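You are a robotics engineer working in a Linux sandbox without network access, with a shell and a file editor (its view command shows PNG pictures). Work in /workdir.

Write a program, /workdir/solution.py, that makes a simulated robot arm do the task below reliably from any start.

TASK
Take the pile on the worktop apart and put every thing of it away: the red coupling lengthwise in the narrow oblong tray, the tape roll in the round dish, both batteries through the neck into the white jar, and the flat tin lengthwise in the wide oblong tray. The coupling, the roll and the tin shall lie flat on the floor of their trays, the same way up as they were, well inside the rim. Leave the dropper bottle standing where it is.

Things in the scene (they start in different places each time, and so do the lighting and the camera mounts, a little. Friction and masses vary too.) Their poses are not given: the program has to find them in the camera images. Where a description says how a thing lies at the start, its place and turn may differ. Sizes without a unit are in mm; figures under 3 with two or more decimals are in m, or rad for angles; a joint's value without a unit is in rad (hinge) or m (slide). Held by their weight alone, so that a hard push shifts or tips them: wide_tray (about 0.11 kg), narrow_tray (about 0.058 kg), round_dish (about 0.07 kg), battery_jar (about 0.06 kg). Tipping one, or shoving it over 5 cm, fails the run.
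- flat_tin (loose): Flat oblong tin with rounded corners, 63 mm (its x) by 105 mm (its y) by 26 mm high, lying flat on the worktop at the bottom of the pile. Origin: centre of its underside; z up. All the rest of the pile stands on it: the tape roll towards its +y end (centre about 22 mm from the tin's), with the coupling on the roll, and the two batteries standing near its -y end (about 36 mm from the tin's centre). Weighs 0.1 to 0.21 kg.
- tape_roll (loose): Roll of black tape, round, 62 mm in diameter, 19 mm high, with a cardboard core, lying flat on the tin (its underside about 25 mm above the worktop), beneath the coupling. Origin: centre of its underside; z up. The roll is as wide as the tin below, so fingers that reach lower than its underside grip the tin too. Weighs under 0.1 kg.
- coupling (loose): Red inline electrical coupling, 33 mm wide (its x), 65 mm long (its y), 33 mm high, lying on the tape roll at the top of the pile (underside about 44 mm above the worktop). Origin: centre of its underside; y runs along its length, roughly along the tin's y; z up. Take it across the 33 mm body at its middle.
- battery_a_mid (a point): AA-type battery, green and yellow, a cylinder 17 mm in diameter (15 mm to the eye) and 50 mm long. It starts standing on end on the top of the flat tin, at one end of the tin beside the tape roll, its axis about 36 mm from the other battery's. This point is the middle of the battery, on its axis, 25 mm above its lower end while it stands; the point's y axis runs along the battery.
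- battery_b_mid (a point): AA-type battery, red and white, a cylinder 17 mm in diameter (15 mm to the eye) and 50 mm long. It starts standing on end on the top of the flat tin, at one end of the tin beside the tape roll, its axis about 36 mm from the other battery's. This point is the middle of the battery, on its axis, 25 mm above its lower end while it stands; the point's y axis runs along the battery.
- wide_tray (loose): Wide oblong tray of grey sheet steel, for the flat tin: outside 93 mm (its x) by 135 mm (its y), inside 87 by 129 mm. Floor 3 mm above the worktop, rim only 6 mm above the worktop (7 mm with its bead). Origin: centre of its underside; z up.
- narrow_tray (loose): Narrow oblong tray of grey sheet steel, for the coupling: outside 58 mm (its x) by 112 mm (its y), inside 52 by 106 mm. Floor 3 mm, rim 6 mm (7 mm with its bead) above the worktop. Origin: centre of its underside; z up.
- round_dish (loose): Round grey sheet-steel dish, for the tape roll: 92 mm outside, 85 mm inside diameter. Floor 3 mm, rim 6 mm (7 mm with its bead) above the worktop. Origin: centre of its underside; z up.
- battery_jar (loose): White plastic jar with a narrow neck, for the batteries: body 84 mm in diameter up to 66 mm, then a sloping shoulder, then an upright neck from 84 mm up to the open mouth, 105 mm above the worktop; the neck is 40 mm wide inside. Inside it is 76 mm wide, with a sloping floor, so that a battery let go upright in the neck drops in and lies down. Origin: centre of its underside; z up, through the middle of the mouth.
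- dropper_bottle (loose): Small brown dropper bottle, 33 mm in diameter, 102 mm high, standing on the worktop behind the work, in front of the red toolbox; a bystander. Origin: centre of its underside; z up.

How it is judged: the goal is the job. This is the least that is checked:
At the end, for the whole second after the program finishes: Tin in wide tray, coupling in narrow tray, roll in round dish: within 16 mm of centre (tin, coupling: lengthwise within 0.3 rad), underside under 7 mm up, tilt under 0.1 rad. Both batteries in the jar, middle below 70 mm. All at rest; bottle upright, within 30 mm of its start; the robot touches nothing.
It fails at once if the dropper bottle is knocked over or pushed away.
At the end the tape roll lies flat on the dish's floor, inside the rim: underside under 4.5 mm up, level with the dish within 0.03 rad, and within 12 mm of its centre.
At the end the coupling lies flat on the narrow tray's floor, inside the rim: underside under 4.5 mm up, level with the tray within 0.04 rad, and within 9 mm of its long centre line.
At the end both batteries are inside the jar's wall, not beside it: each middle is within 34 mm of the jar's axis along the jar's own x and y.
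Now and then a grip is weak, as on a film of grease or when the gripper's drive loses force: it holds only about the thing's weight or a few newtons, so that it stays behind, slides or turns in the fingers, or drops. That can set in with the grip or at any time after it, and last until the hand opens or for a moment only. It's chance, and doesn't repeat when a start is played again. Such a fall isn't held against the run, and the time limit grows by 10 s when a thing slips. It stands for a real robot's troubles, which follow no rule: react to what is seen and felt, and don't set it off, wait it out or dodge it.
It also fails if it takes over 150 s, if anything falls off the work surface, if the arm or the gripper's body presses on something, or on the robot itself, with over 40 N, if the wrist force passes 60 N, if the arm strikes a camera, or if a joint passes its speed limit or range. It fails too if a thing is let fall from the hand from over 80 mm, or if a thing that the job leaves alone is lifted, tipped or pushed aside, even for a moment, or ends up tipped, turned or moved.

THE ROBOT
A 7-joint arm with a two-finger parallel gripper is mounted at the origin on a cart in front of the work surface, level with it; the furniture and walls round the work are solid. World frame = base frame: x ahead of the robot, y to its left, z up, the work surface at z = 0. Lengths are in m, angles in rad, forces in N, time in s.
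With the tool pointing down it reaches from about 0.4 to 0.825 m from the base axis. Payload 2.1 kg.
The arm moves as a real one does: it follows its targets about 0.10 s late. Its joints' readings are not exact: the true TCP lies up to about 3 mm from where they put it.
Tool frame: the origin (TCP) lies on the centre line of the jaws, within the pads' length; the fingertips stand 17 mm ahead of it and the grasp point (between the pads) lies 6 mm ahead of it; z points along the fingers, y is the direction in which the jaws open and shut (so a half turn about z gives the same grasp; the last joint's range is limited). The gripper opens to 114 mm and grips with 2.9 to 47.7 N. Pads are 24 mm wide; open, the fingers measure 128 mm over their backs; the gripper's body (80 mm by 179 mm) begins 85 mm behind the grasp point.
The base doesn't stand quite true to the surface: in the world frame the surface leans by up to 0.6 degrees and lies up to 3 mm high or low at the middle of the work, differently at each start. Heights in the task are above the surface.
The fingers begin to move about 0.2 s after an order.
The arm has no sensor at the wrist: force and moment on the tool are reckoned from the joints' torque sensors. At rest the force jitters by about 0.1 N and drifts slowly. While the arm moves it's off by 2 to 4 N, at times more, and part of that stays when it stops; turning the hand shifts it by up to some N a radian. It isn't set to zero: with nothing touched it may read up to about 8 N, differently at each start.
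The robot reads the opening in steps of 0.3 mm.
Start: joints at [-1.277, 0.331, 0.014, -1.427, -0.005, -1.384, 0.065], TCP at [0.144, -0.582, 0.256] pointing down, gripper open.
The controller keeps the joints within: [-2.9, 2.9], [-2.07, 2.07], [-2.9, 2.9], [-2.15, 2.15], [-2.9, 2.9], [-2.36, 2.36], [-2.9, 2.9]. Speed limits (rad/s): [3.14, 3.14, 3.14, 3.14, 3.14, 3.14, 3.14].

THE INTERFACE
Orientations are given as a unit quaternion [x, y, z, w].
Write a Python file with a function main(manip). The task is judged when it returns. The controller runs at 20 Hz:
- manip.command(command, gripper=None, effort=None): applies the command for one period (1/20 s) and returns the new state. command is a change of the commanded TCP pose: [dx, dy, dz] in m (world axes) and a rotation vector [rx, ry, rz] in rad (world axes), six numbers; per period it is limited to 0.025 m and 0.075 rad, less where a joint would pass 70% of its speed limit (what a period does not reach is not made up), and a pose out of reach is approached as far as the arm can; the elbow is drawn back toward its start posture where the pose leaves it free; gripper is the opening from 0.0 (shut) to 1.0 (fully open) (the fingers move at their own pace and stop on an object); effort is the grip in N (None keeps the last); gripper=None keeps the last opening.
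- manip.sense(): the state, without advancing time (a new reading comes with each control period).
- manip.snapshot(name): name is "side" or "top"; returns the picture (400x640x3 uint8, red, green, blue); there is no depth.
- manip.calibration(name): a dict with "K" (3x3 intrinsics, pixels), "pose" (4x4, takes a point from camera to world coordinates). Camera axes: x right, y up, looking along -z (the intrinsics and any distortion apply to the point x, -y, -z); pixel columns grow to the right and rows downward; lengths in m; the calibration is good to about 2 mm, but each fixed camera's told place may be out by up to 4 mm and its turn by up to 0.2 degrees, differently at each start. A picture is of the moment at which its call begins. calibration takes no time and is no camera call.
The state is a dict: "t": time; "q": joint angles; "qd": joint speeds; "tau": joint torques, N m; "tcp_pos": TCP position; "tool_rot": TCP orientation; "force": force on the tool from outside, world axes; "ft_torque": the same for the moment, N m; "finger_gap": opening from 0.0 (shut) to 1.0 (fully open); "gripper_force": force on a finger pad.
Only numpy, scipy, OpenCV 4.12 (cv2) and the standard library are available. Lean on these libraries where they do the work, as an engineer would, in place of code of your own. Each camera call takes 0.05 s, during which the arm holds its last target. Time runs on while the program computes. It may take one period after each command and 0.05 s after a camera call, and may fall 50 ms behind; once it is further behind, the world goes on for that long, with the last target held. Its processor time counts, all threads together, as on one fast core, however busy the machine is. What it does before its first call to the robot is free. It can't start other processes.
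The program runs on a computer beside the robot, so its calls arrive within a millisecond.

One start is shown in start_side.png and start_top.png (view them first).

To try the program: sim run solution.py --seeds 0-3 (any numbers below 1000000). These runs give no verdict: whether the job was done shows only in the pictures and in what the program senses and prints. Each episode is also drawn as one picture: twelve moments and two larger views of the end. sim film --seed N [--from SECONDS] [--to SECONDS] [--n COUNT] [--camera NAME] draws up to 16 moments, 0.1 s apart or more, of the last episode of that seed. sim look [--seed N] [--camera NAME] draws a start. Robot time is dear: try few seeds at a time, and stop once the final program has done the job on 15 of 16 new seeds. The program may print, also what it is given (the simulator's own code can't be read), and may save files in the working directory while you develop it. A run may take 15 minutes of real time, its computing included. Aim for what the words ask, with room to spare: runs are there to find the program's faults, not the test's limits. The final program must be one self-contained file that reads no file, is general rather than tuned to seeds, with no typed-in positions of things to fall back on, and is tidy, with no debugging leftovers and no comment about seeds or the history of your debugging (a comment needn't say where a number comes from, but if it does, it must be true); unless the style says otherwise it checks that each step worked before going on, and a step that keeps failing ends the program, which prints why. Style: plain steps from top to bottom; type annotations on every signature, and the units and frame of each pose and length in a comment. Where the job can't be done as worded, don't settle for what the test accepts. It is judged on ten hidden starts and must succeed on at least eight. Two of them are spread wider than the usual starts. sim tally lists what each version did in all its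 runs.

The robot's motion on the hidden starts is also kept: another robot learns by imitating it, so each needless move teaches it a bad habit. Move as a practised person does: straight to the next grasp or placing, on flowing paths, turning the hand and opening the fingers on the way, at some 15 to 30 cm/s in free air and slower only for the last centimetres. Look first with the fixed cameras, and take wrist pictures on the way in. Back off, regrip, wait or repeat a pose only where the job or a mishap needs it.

View /workdir/start_side.png

View /workdir/start_top.png

```bash
cd /workdir; ls -la; sim --help; sim run --help; sim look --help; sim film --help; nproc; python3 -V
```

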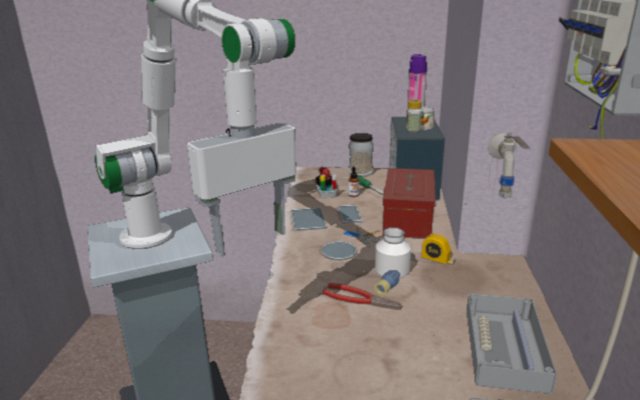

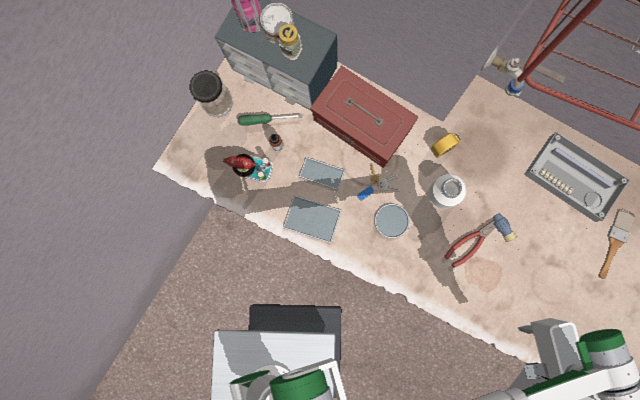

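```text
total 776
drwxr-xr-x  3 agent agent   4096 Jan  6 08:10 .
drwxr-xr-x 23 root  root    4096 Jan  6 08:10 ..
drwxr-xr-x  2 agent agent   4096 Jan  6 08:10 pics
-rw-r--r--  1 agent agent 325191 Jan  1  1970 start_side.png
-rw-r--r--  1 agent agent 451628 Jan  1  1970 start_top.png
usage: sim [-h] {run,look,film,tally} ...

positional arguments:
  {run,look,film,tally}

options:
  -h, --help            show this help message and exit
usage: sim run [-h] [--seeds SEEDS] [--film] program

positional arguments:
  program

options:
  -h, --help     show this help message and exit
  --seeds SEEDS
  --film
usage: sim look [-h] [--seed SEED] [--camera CAMERA]

options:
  -h, --help       show this help message and exit
  --seed SEED
  --camera CAMERA
usage: sim film [-h] [--seed SEED] [--from START] [--to STOP] [--n N]
                [--camera CAMERA]

options:
  -h, --help       show this help message and exit
  --seed SEED
  --from START
  --to STOP
  --n N
  --camera CAMERA
4
Python 3.13.15
```

```bash
cd /workdir; mkdir -p data; cat > grab.py <<'E'
import numpy as np, cv2, pickle, time, os, glob
def main(manip):
    s=manip.sense(); print(s)
    d={'s':s}
    for n in ('top','side'):
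        d[n]=[manip.snapshot(n) for _ in range(3)]; d[n+'_c']=manip.calibration(n); print(d[n+'_c'])
    k=len(glob.glob('/workdir/data/g*.pkl'))
    pickle.dump(d,open(f'/workdir/data/g{k}.pkl','wb'))
    print(k, dir(manip))
E
sim run grab.py --seeds 0; sim look --seed 1; sim look --seed 1 --camera top; ls -la pics data; python3 -c "
import cv2
a=cv2.imread('start_top.png');cv2.imwrite('z1.png',cv2.resize(a[100:270,190:490],None,fx=5,fy=5,interpolation=cv2.INTER_CUBIC))
a=cv2.imread('start_side.png');cv2.imwrite('z2.png',cv2.resize(a[140:300,270:470],None,fx=6,fy=6,interpolation=cv2.INTER_CUBIC))"
```

View /workdir/z1.png

View /workdir/z2.png

```text
seed 0: ran (1.6 s)
  peaks (forces smoothed over 0.04 s; joint_speed as a share of its limit): {'wrist_N': 0.17, 'joint_speed': 0.0}
  printed:
    {'t': 0.0, 'q': array([-1.27638603e+00,  3.34736531e-01,  1.73525989e-02, -1.43146524e+00,
           -8.59612374e-06, -1.38364271e+00,  6.53619496e-02]), 'qd': array([-1.29871438e-03,  3.70555199e-03, -3.53416616e-04, -4.57779361e-03,
            3.75188034e-03,  3.10070992e-03,  1.72482974e-06]), 'tau': array([ -1.49400103, -20.72515344,  -2.17934591,  11.73900732,
            -1.14437837,   0.0903017 ,   0.1382251 ]), 'tcp_pos': array([ 0.14731332, -0.58014856,  0.25091453]), 'tool_rot': array([ 0.78834463, -0.61521364, -0.00179152, -0.00466055]), 'force': array([ 1.99649772,  1.73396218, -2.77021502]), 'ft_torque': array([ 0.29374402, -0.20643277,  0.08186819]), 'gripper_force': 0.0, 'finger_gap': 1.0000176149374669}
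    {'K': array([[510.38077606,   0.        , 323.76043714],
           [  0.        , 510.38077606, 202.44633617],
           [  0.        ,   0.        ,   1.        ]]), 'pose': array([[ 4.04715348e-03,  9.91943797e-01, -1.26614078e-01,
             3.34848841e-01],
           [-9.99373991e-01, -4.37960597e-04, -3.53756256e-02,
            -1.66076101e-01],
           [-3.51460843e-02,  1.26677987e-01,  9.91321058e-01,
             1.36716735e+00],
           [ 0.00000000e+00,  0.00000000e+00,  0.00000000e+00,
             1.00000000e+00]])}
    {'K': array([[514.9904423 ,   0.        , 324.97669928],
           [  0.        , 514.9904423 , 205.42337733],
           [  0.        ,   0.        ,   1.        ]]), 'pose': array([[ 0.91079803,  0.18387258, -0.36964553, -0.05431704],
           [-0.41222803,  0.35581533, -0.83872731, -1.37084309],
           [-0.02269341,  0.91628943,  0.39987333,  0.65046902],
           [ 0.        ,  0.        ,  0.        ,  1.        ]])}
    0 ['PlanningError', '__class__', '__delattr__', '__dict__', '__dir__', '__doc__', '__eq__', '__format__', '__ge__', '__getattribute__', '__getstate__', '__gt__', '__hash__', '__init__', '__init_subclass__', '__le__', '__lt__', '__module__', '__ne__', '__new__', '__reduce__', '__reduce_ex__', '__repr__', '__setattr__', '__sizeof__', '__str__', '__subclasshook__', '__weakref__', 'calibration', 'command', 'sense', 'snapshot']
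1 run
picture: /workdir/pics/look_1.png
picture: /workdir/pics/look_2.png
data:
total 4512
drwxr-xr-x 2 agent agent    4096 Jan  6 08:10 .
drwxr-xr-x 4 agent agent    4096 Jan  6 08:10 ..
-rw-r--r-- 1 agent agent 4609641 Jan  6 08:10 g0.pkl

pics:
total 776
drwxr-xr-x 2 agent agent   4096 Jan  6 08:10 .
drwxr-xr-x 4 agent agent   4096 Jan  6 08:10 ..
-rw-r--r-- 1 agent agent 328625 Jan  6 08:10 look_1.png
-rw-r--r-- 1 agent agent 454023 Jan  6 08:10 look_2.png
```

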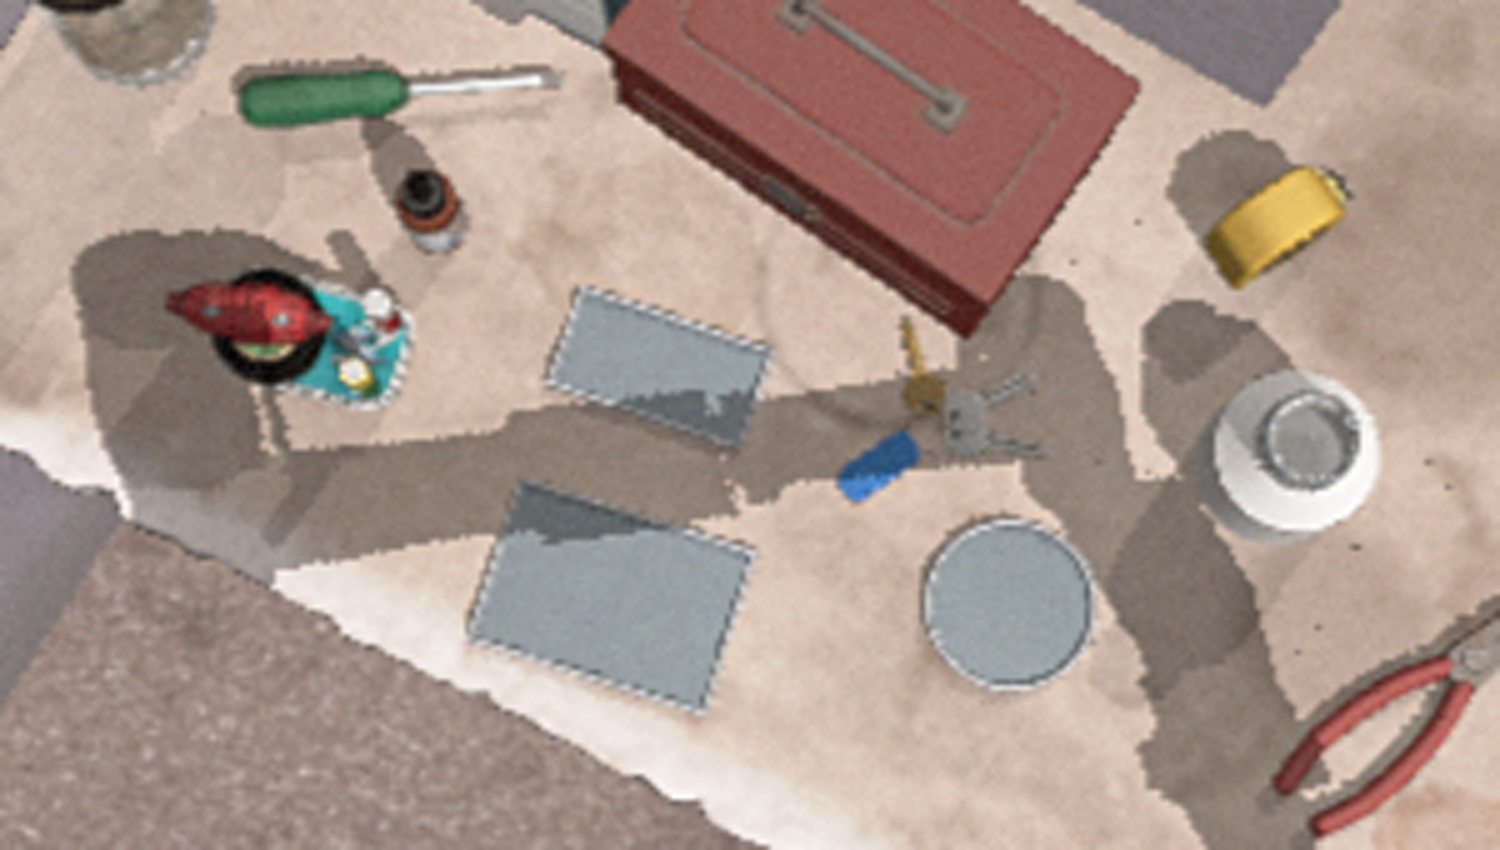

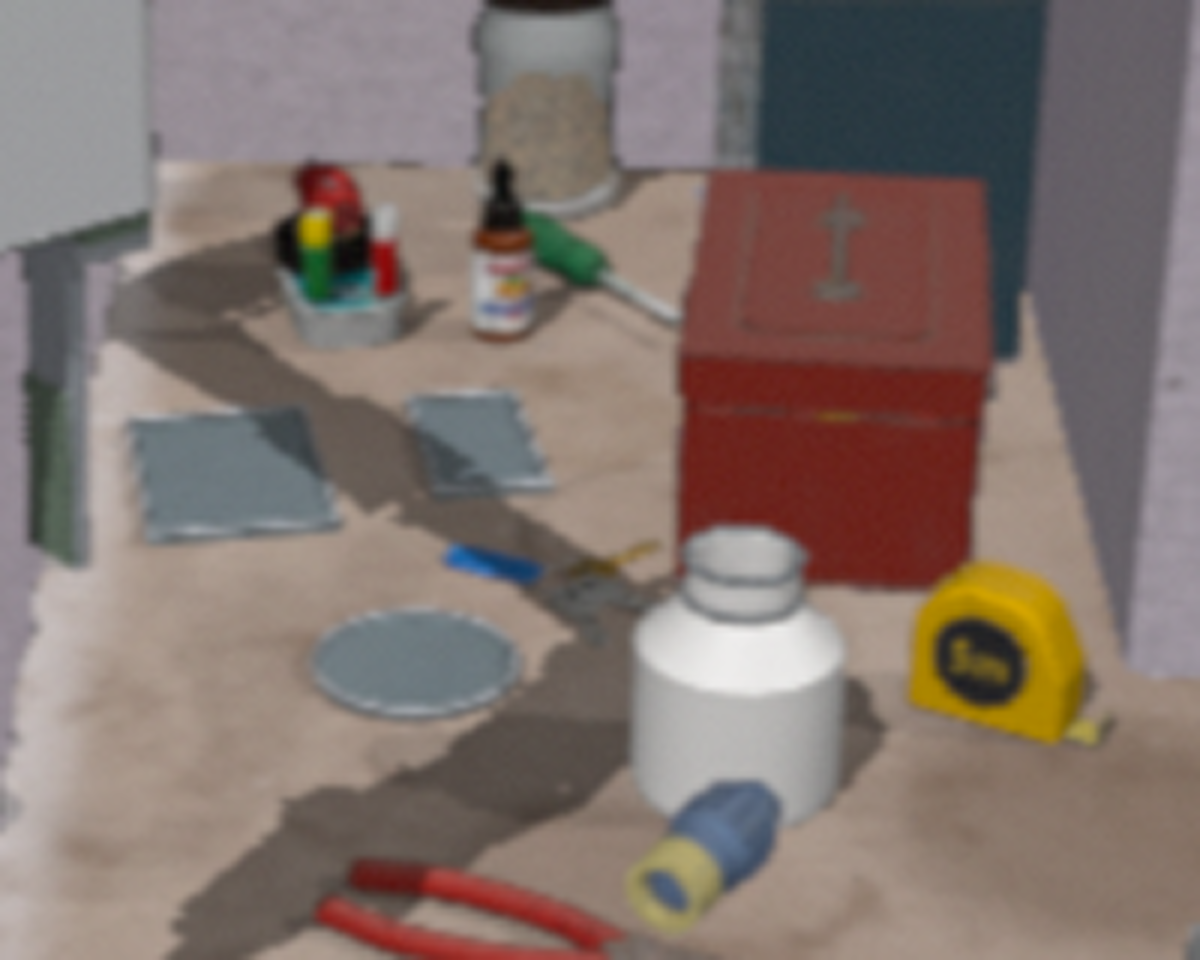

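```bash
cd /workdir; sed -i 's/print(s)//; s/; print(d\[n+._c.\])//; s/print(k, dir(manip))/print(k)/; s/manip.sense();/manip.sense()/' grab.py; for s in 1 2 3 4 5 6 7 8 9 10 11; do sim run grab.py --seeds $s | tail -2 | head -1; done; cat > mont.py <<'E'
import pickle,cv2,numpy as np
T=[];S=[]
for k in range(12):
    d=pickle.load(open(f'data/g{k}.pkl','rb'))
    T.append(cv2.resize(d['top'][0][60:300,140:540,::-1],None,fx=1.5,fy=1.5,interpolation=cv2.INTER_CUBIC));S.append(cv2.resize(d['side'][0][130:330,230:530,::-1],None,fx=2,fy=2,interpolation=cv2.INTER_CUBIC))
    print(k,d['top_c']['pose'][:3,3].round(3),d['side_c']['pose'][:3,3].round(3),d['top_c']['K'][0].round(1),np.std(d['top'][0].astype(float)-d['top'][1])/1.41, d['s']['tcp_pos'].round(3))
cv2.imwrite('z1.png',np.vstack([np.hstack(T[i:i+3]) for i in range(0,12,3)]))
cv2.imwrite('z2.png',np.vstack([np.hstack(S[i:i+3]) for i in range(0,12,3)]))
E
python3 mont.py
```

View /workdir/z1.png

View /workdir/z2.png

```text
    1
    2
    3
    4
    5
    6
    7
    8
    9
    10
    11
0 [ 0.335 -0.166  1.367] [-0.054 -1.371  0.65 ] [510.4   0.  323.8] 2.360615466516481 [ 0.147 -0.58   0.251]
1 [ 0.348 -0.169  1.363] [-0.031 -1.362  0.682] [510.4   0.  323.8] 2.4360125831280857 [ 0.145 -0.581  0.251]
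2 [ 0.319 -0.186  1.387] [-0.034 -1.373  0.662] [510.4   0.  323.8] 2.5491284358718023 [ 0.148 -0.582  0.253]
3 [ 0.323 -0.181  1.38 ] [-0.061 -1.374  0.657] [510.4   0.  323.8] 2.481810066346732 [ 0.148 -0.582  0.253]
4 [ 0.347 -0.169  1.363] [-0.044 -1.359  0.686] [510.4   0.  323.8] 2.5331162407141257 [ 0.146 -0.581  0.251]
5 [ 0.313 -0.183  1.387] [-0.025 -1.378  0.651] [510.4   0.  323.8] 2.4718732950172777 [ 0.148 -0.58   0.251]
6 [ 0.331 -0.193  1.392] [-0.046 -1.375  0.681] [510.4   0.  323.8] 2.493444483185658 [ 0.146 -0.58   0.251]
7 [ 0.332 -0.171  1.358] [-0.055 -1.393  0.636] [510.4   0.  323.8] 2.7189925210951285 [ 0.148 -0.58   0.251]
8 [ 0.316 -0.162  1.379] [-0.023 -1.357  0.673] [510.4   0.  323.8] 2.579184945414273 [ 0.147 -0.581  0.251]
9 [ 0.318 -0.172  1.385] [-0.031 -1.385  0.669] [510.4   0.  323.8] 2.6338012466597633 [ 0.146 -0.58   0.253]
10 [ 0.334 -0.179  1.394] [-0.035 -1.351  0.654] [510.4   0.  323.8] 2.5972396423978377 [ 0.146 -0.58   0.251]
11 [ 0.309 -0.168  1.356] [-0.052 -1.368  0.657] [510.4   0.  323.8] 2.3843544762598077 [ 0.147 -0.58   0.251]
```

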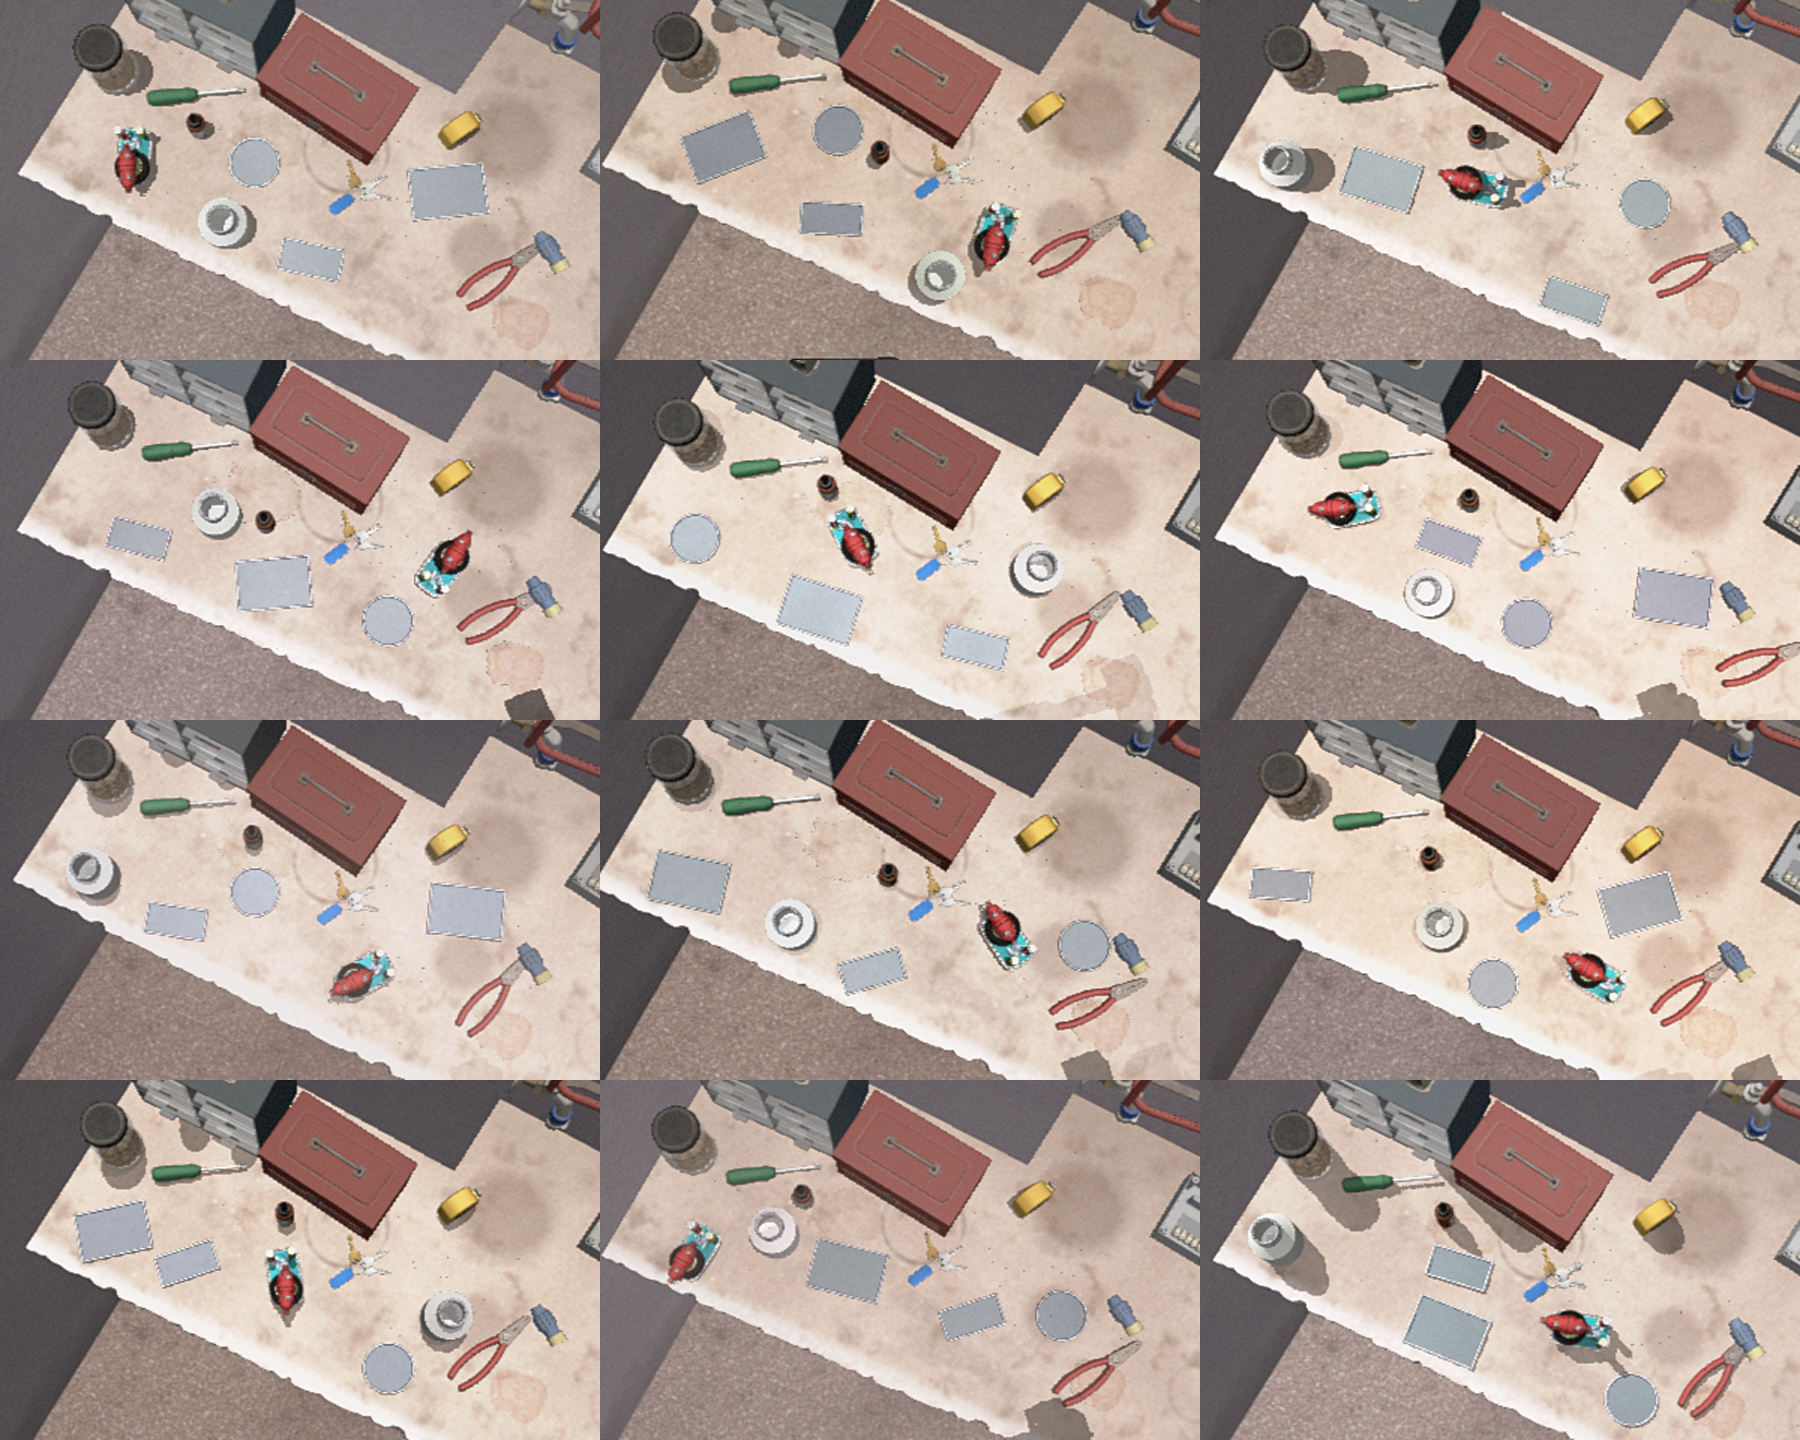

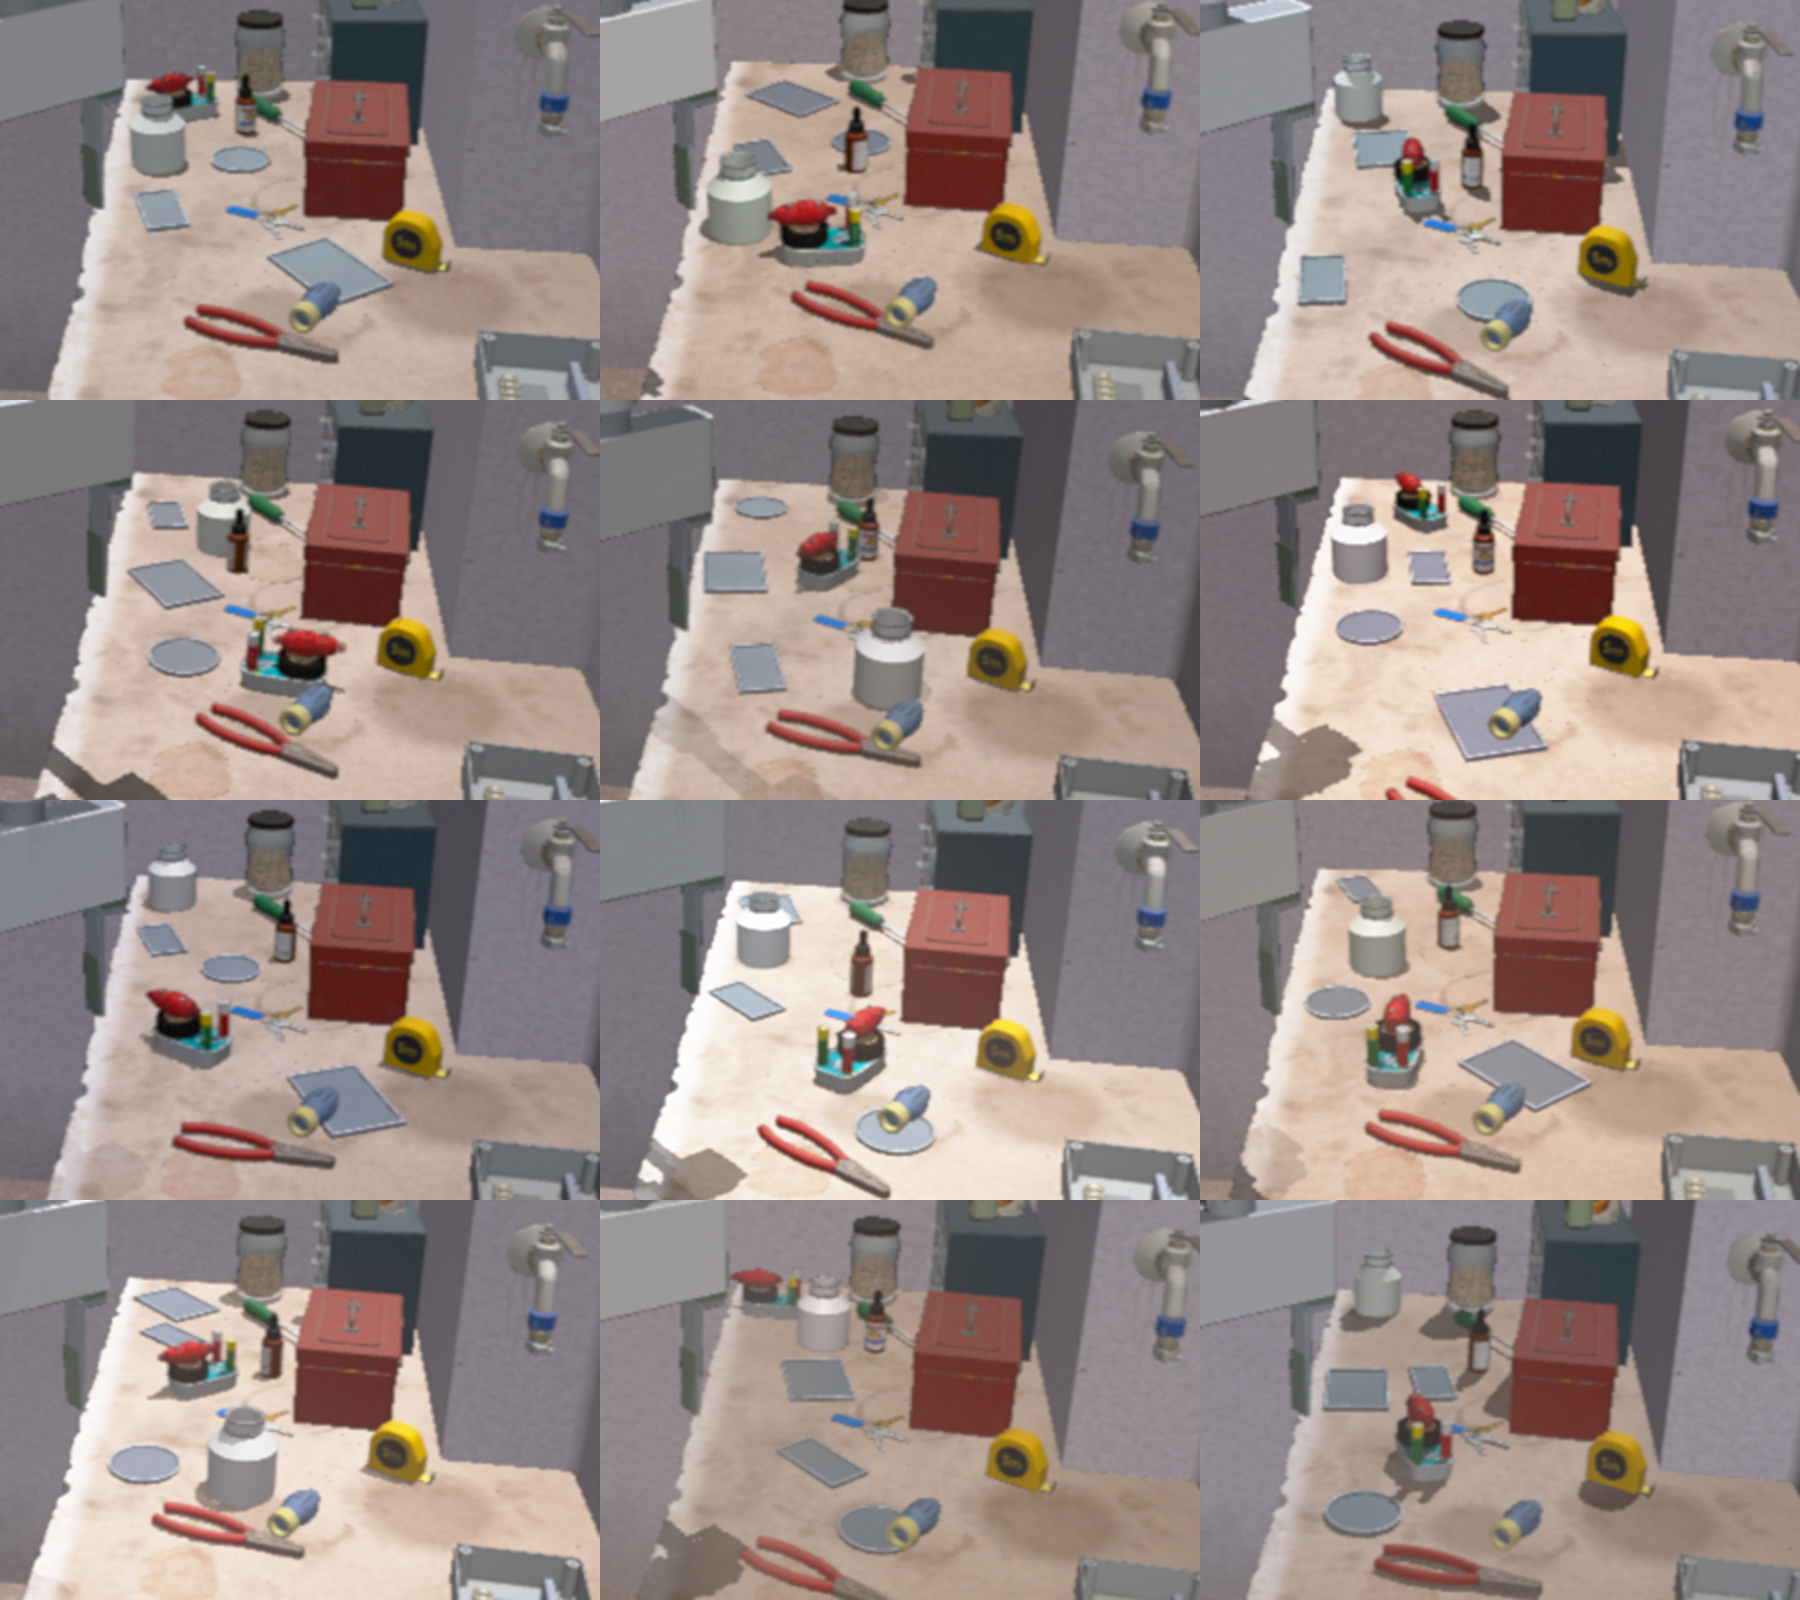

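```bash
cd /workdir; cat > lib.py <<'E'
import pickle,cv2,numpy as np
def load(k):
    d=pickle.load(open(f'/workdir/data/g{k}.pkl','rb'))
    for n in('top','side'): d[n+'_m']=np.mean(d[n],0).astype(np.float32)
    return d
def proj(c,P):
    p=(np.asarray(P)-c['pose'][:3,3])@c['pose'][:3,:3]*[1,-1,-1]
    return (p@c['K'].T)[...,:2]/p[...,2:]
def back(c,uv,z):
    r=c['pose'][:3,:3]@(np.linalg.inv(c['K'])@[uv[0],uv[1],1]*[1,-1,-1]); o=c['pose'][:3,3]
    return o+r*(z-o[2])/r[2]
def rect(img,c,z,x0,x1,y0,y1,res):
    X,Y=np.meshgrid(np.arange(x1,x0,-res),np.arange(y1,y0,-res),indexing='ij')
    uv=proj(c,np.dstack([X,Y,X*0+z])).astype(np.float32)
    return cv2.remap(img,uv[...,0],uv[...,1],cv2.INTER_CUBIC)
E
cat > m2.py <<'E'
from lib import *
T=[];S=[]
for k in range(12):
    d=load(k); im=d['top_m']
    hsv=cv2.cvtColor(im/255,cv2.COLOR_RGB2HSV)
    m=(abs(hsv[...,0]-180)<12)&(hsv[...,1]>.45)&(hsv[...,2]>.4)
    v,u=np.nonzero(m); uv=np.median(u),np.median(v); P=back(d['top_c'],uv,.026); print(k,P.round(3))
    t=cv2.resize(cv2.getRectSubPix(im,(70,70),tuple(map(int,uv))),None,fx=6,fy=6,interpolation=cv2.INTER_CUBIC)
    s=cv2.resize(cv2.getRectSubPix(d['side_m'],(70,70),tuple(map(int,proj(d['side_c'],P+[0,0,.02])))),None,fx=6,fy=6,interpolation=cv2.INTER_CUBIC)
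    T.append(np.hstack([t,s])[...,::-1])
cv2.imwrite('z1.png',np.vstack([np.hstack(T[i:i+2]) for i in range(0,6,2)]))
cv2.imwrite('z2.png',np.vstack([np.hstack(T[i:i+2]) for i in range(6,12,2)]))
d=load(0);r=rect(d['top_m'],d['top_c'],0,.2,1.0,-.7,.5,.001)[...,::-1].copy()
for x in np.arange(.2,1.01,.1): cv2.line(r,(0,int((1-x)*1000)),(1200,int((1-x)*1000)),(0,0,0)); cv2.putText(r,'%.1f'%x,(0,int((1-x)*1000)),0,.5,(0,255,255))
for y in np.arange(-.7,.51,.1): cv2.line(r,(int((.5-y)*1000),0),(int((.5-y)*1000),800),(0,0,0)); cv2.putText(r,'%.1f'%y,(int((.5-y)*1000),15),0,.5,(0,255,255))
cv2.imwrite('z3.png',r)
E
python3 m2.py
```

View /workdir/z1.png

View /workdir/z2.png

View /workdir/z3.png

```text
0 [0.633 0.125 0.026]
1 [ 0.452 -0.361  0.026]
2 [ 0.527 -0.154  0.026]
3 [ 0.477 -0.406  0.026]
4 [ 0.604 -0.086  0.026]
5 [0.625 0.077 0.026]
6 [ 0.433 -0.316  0.026]
7 [ 0.451 -0.387  0.026]
8 [ 0.395 -0.365  0.026]
9 [ 0.544 -0.129  0.026]
10 [0.584 0.157 0.026]
11 [ 0.44  -0.328  0.026]
[ WARN:0@0.136] global loadsave.cpp:1063 imwrite_ Unsupported depth image for selected encoder is fallbacked to CV_8U.
```

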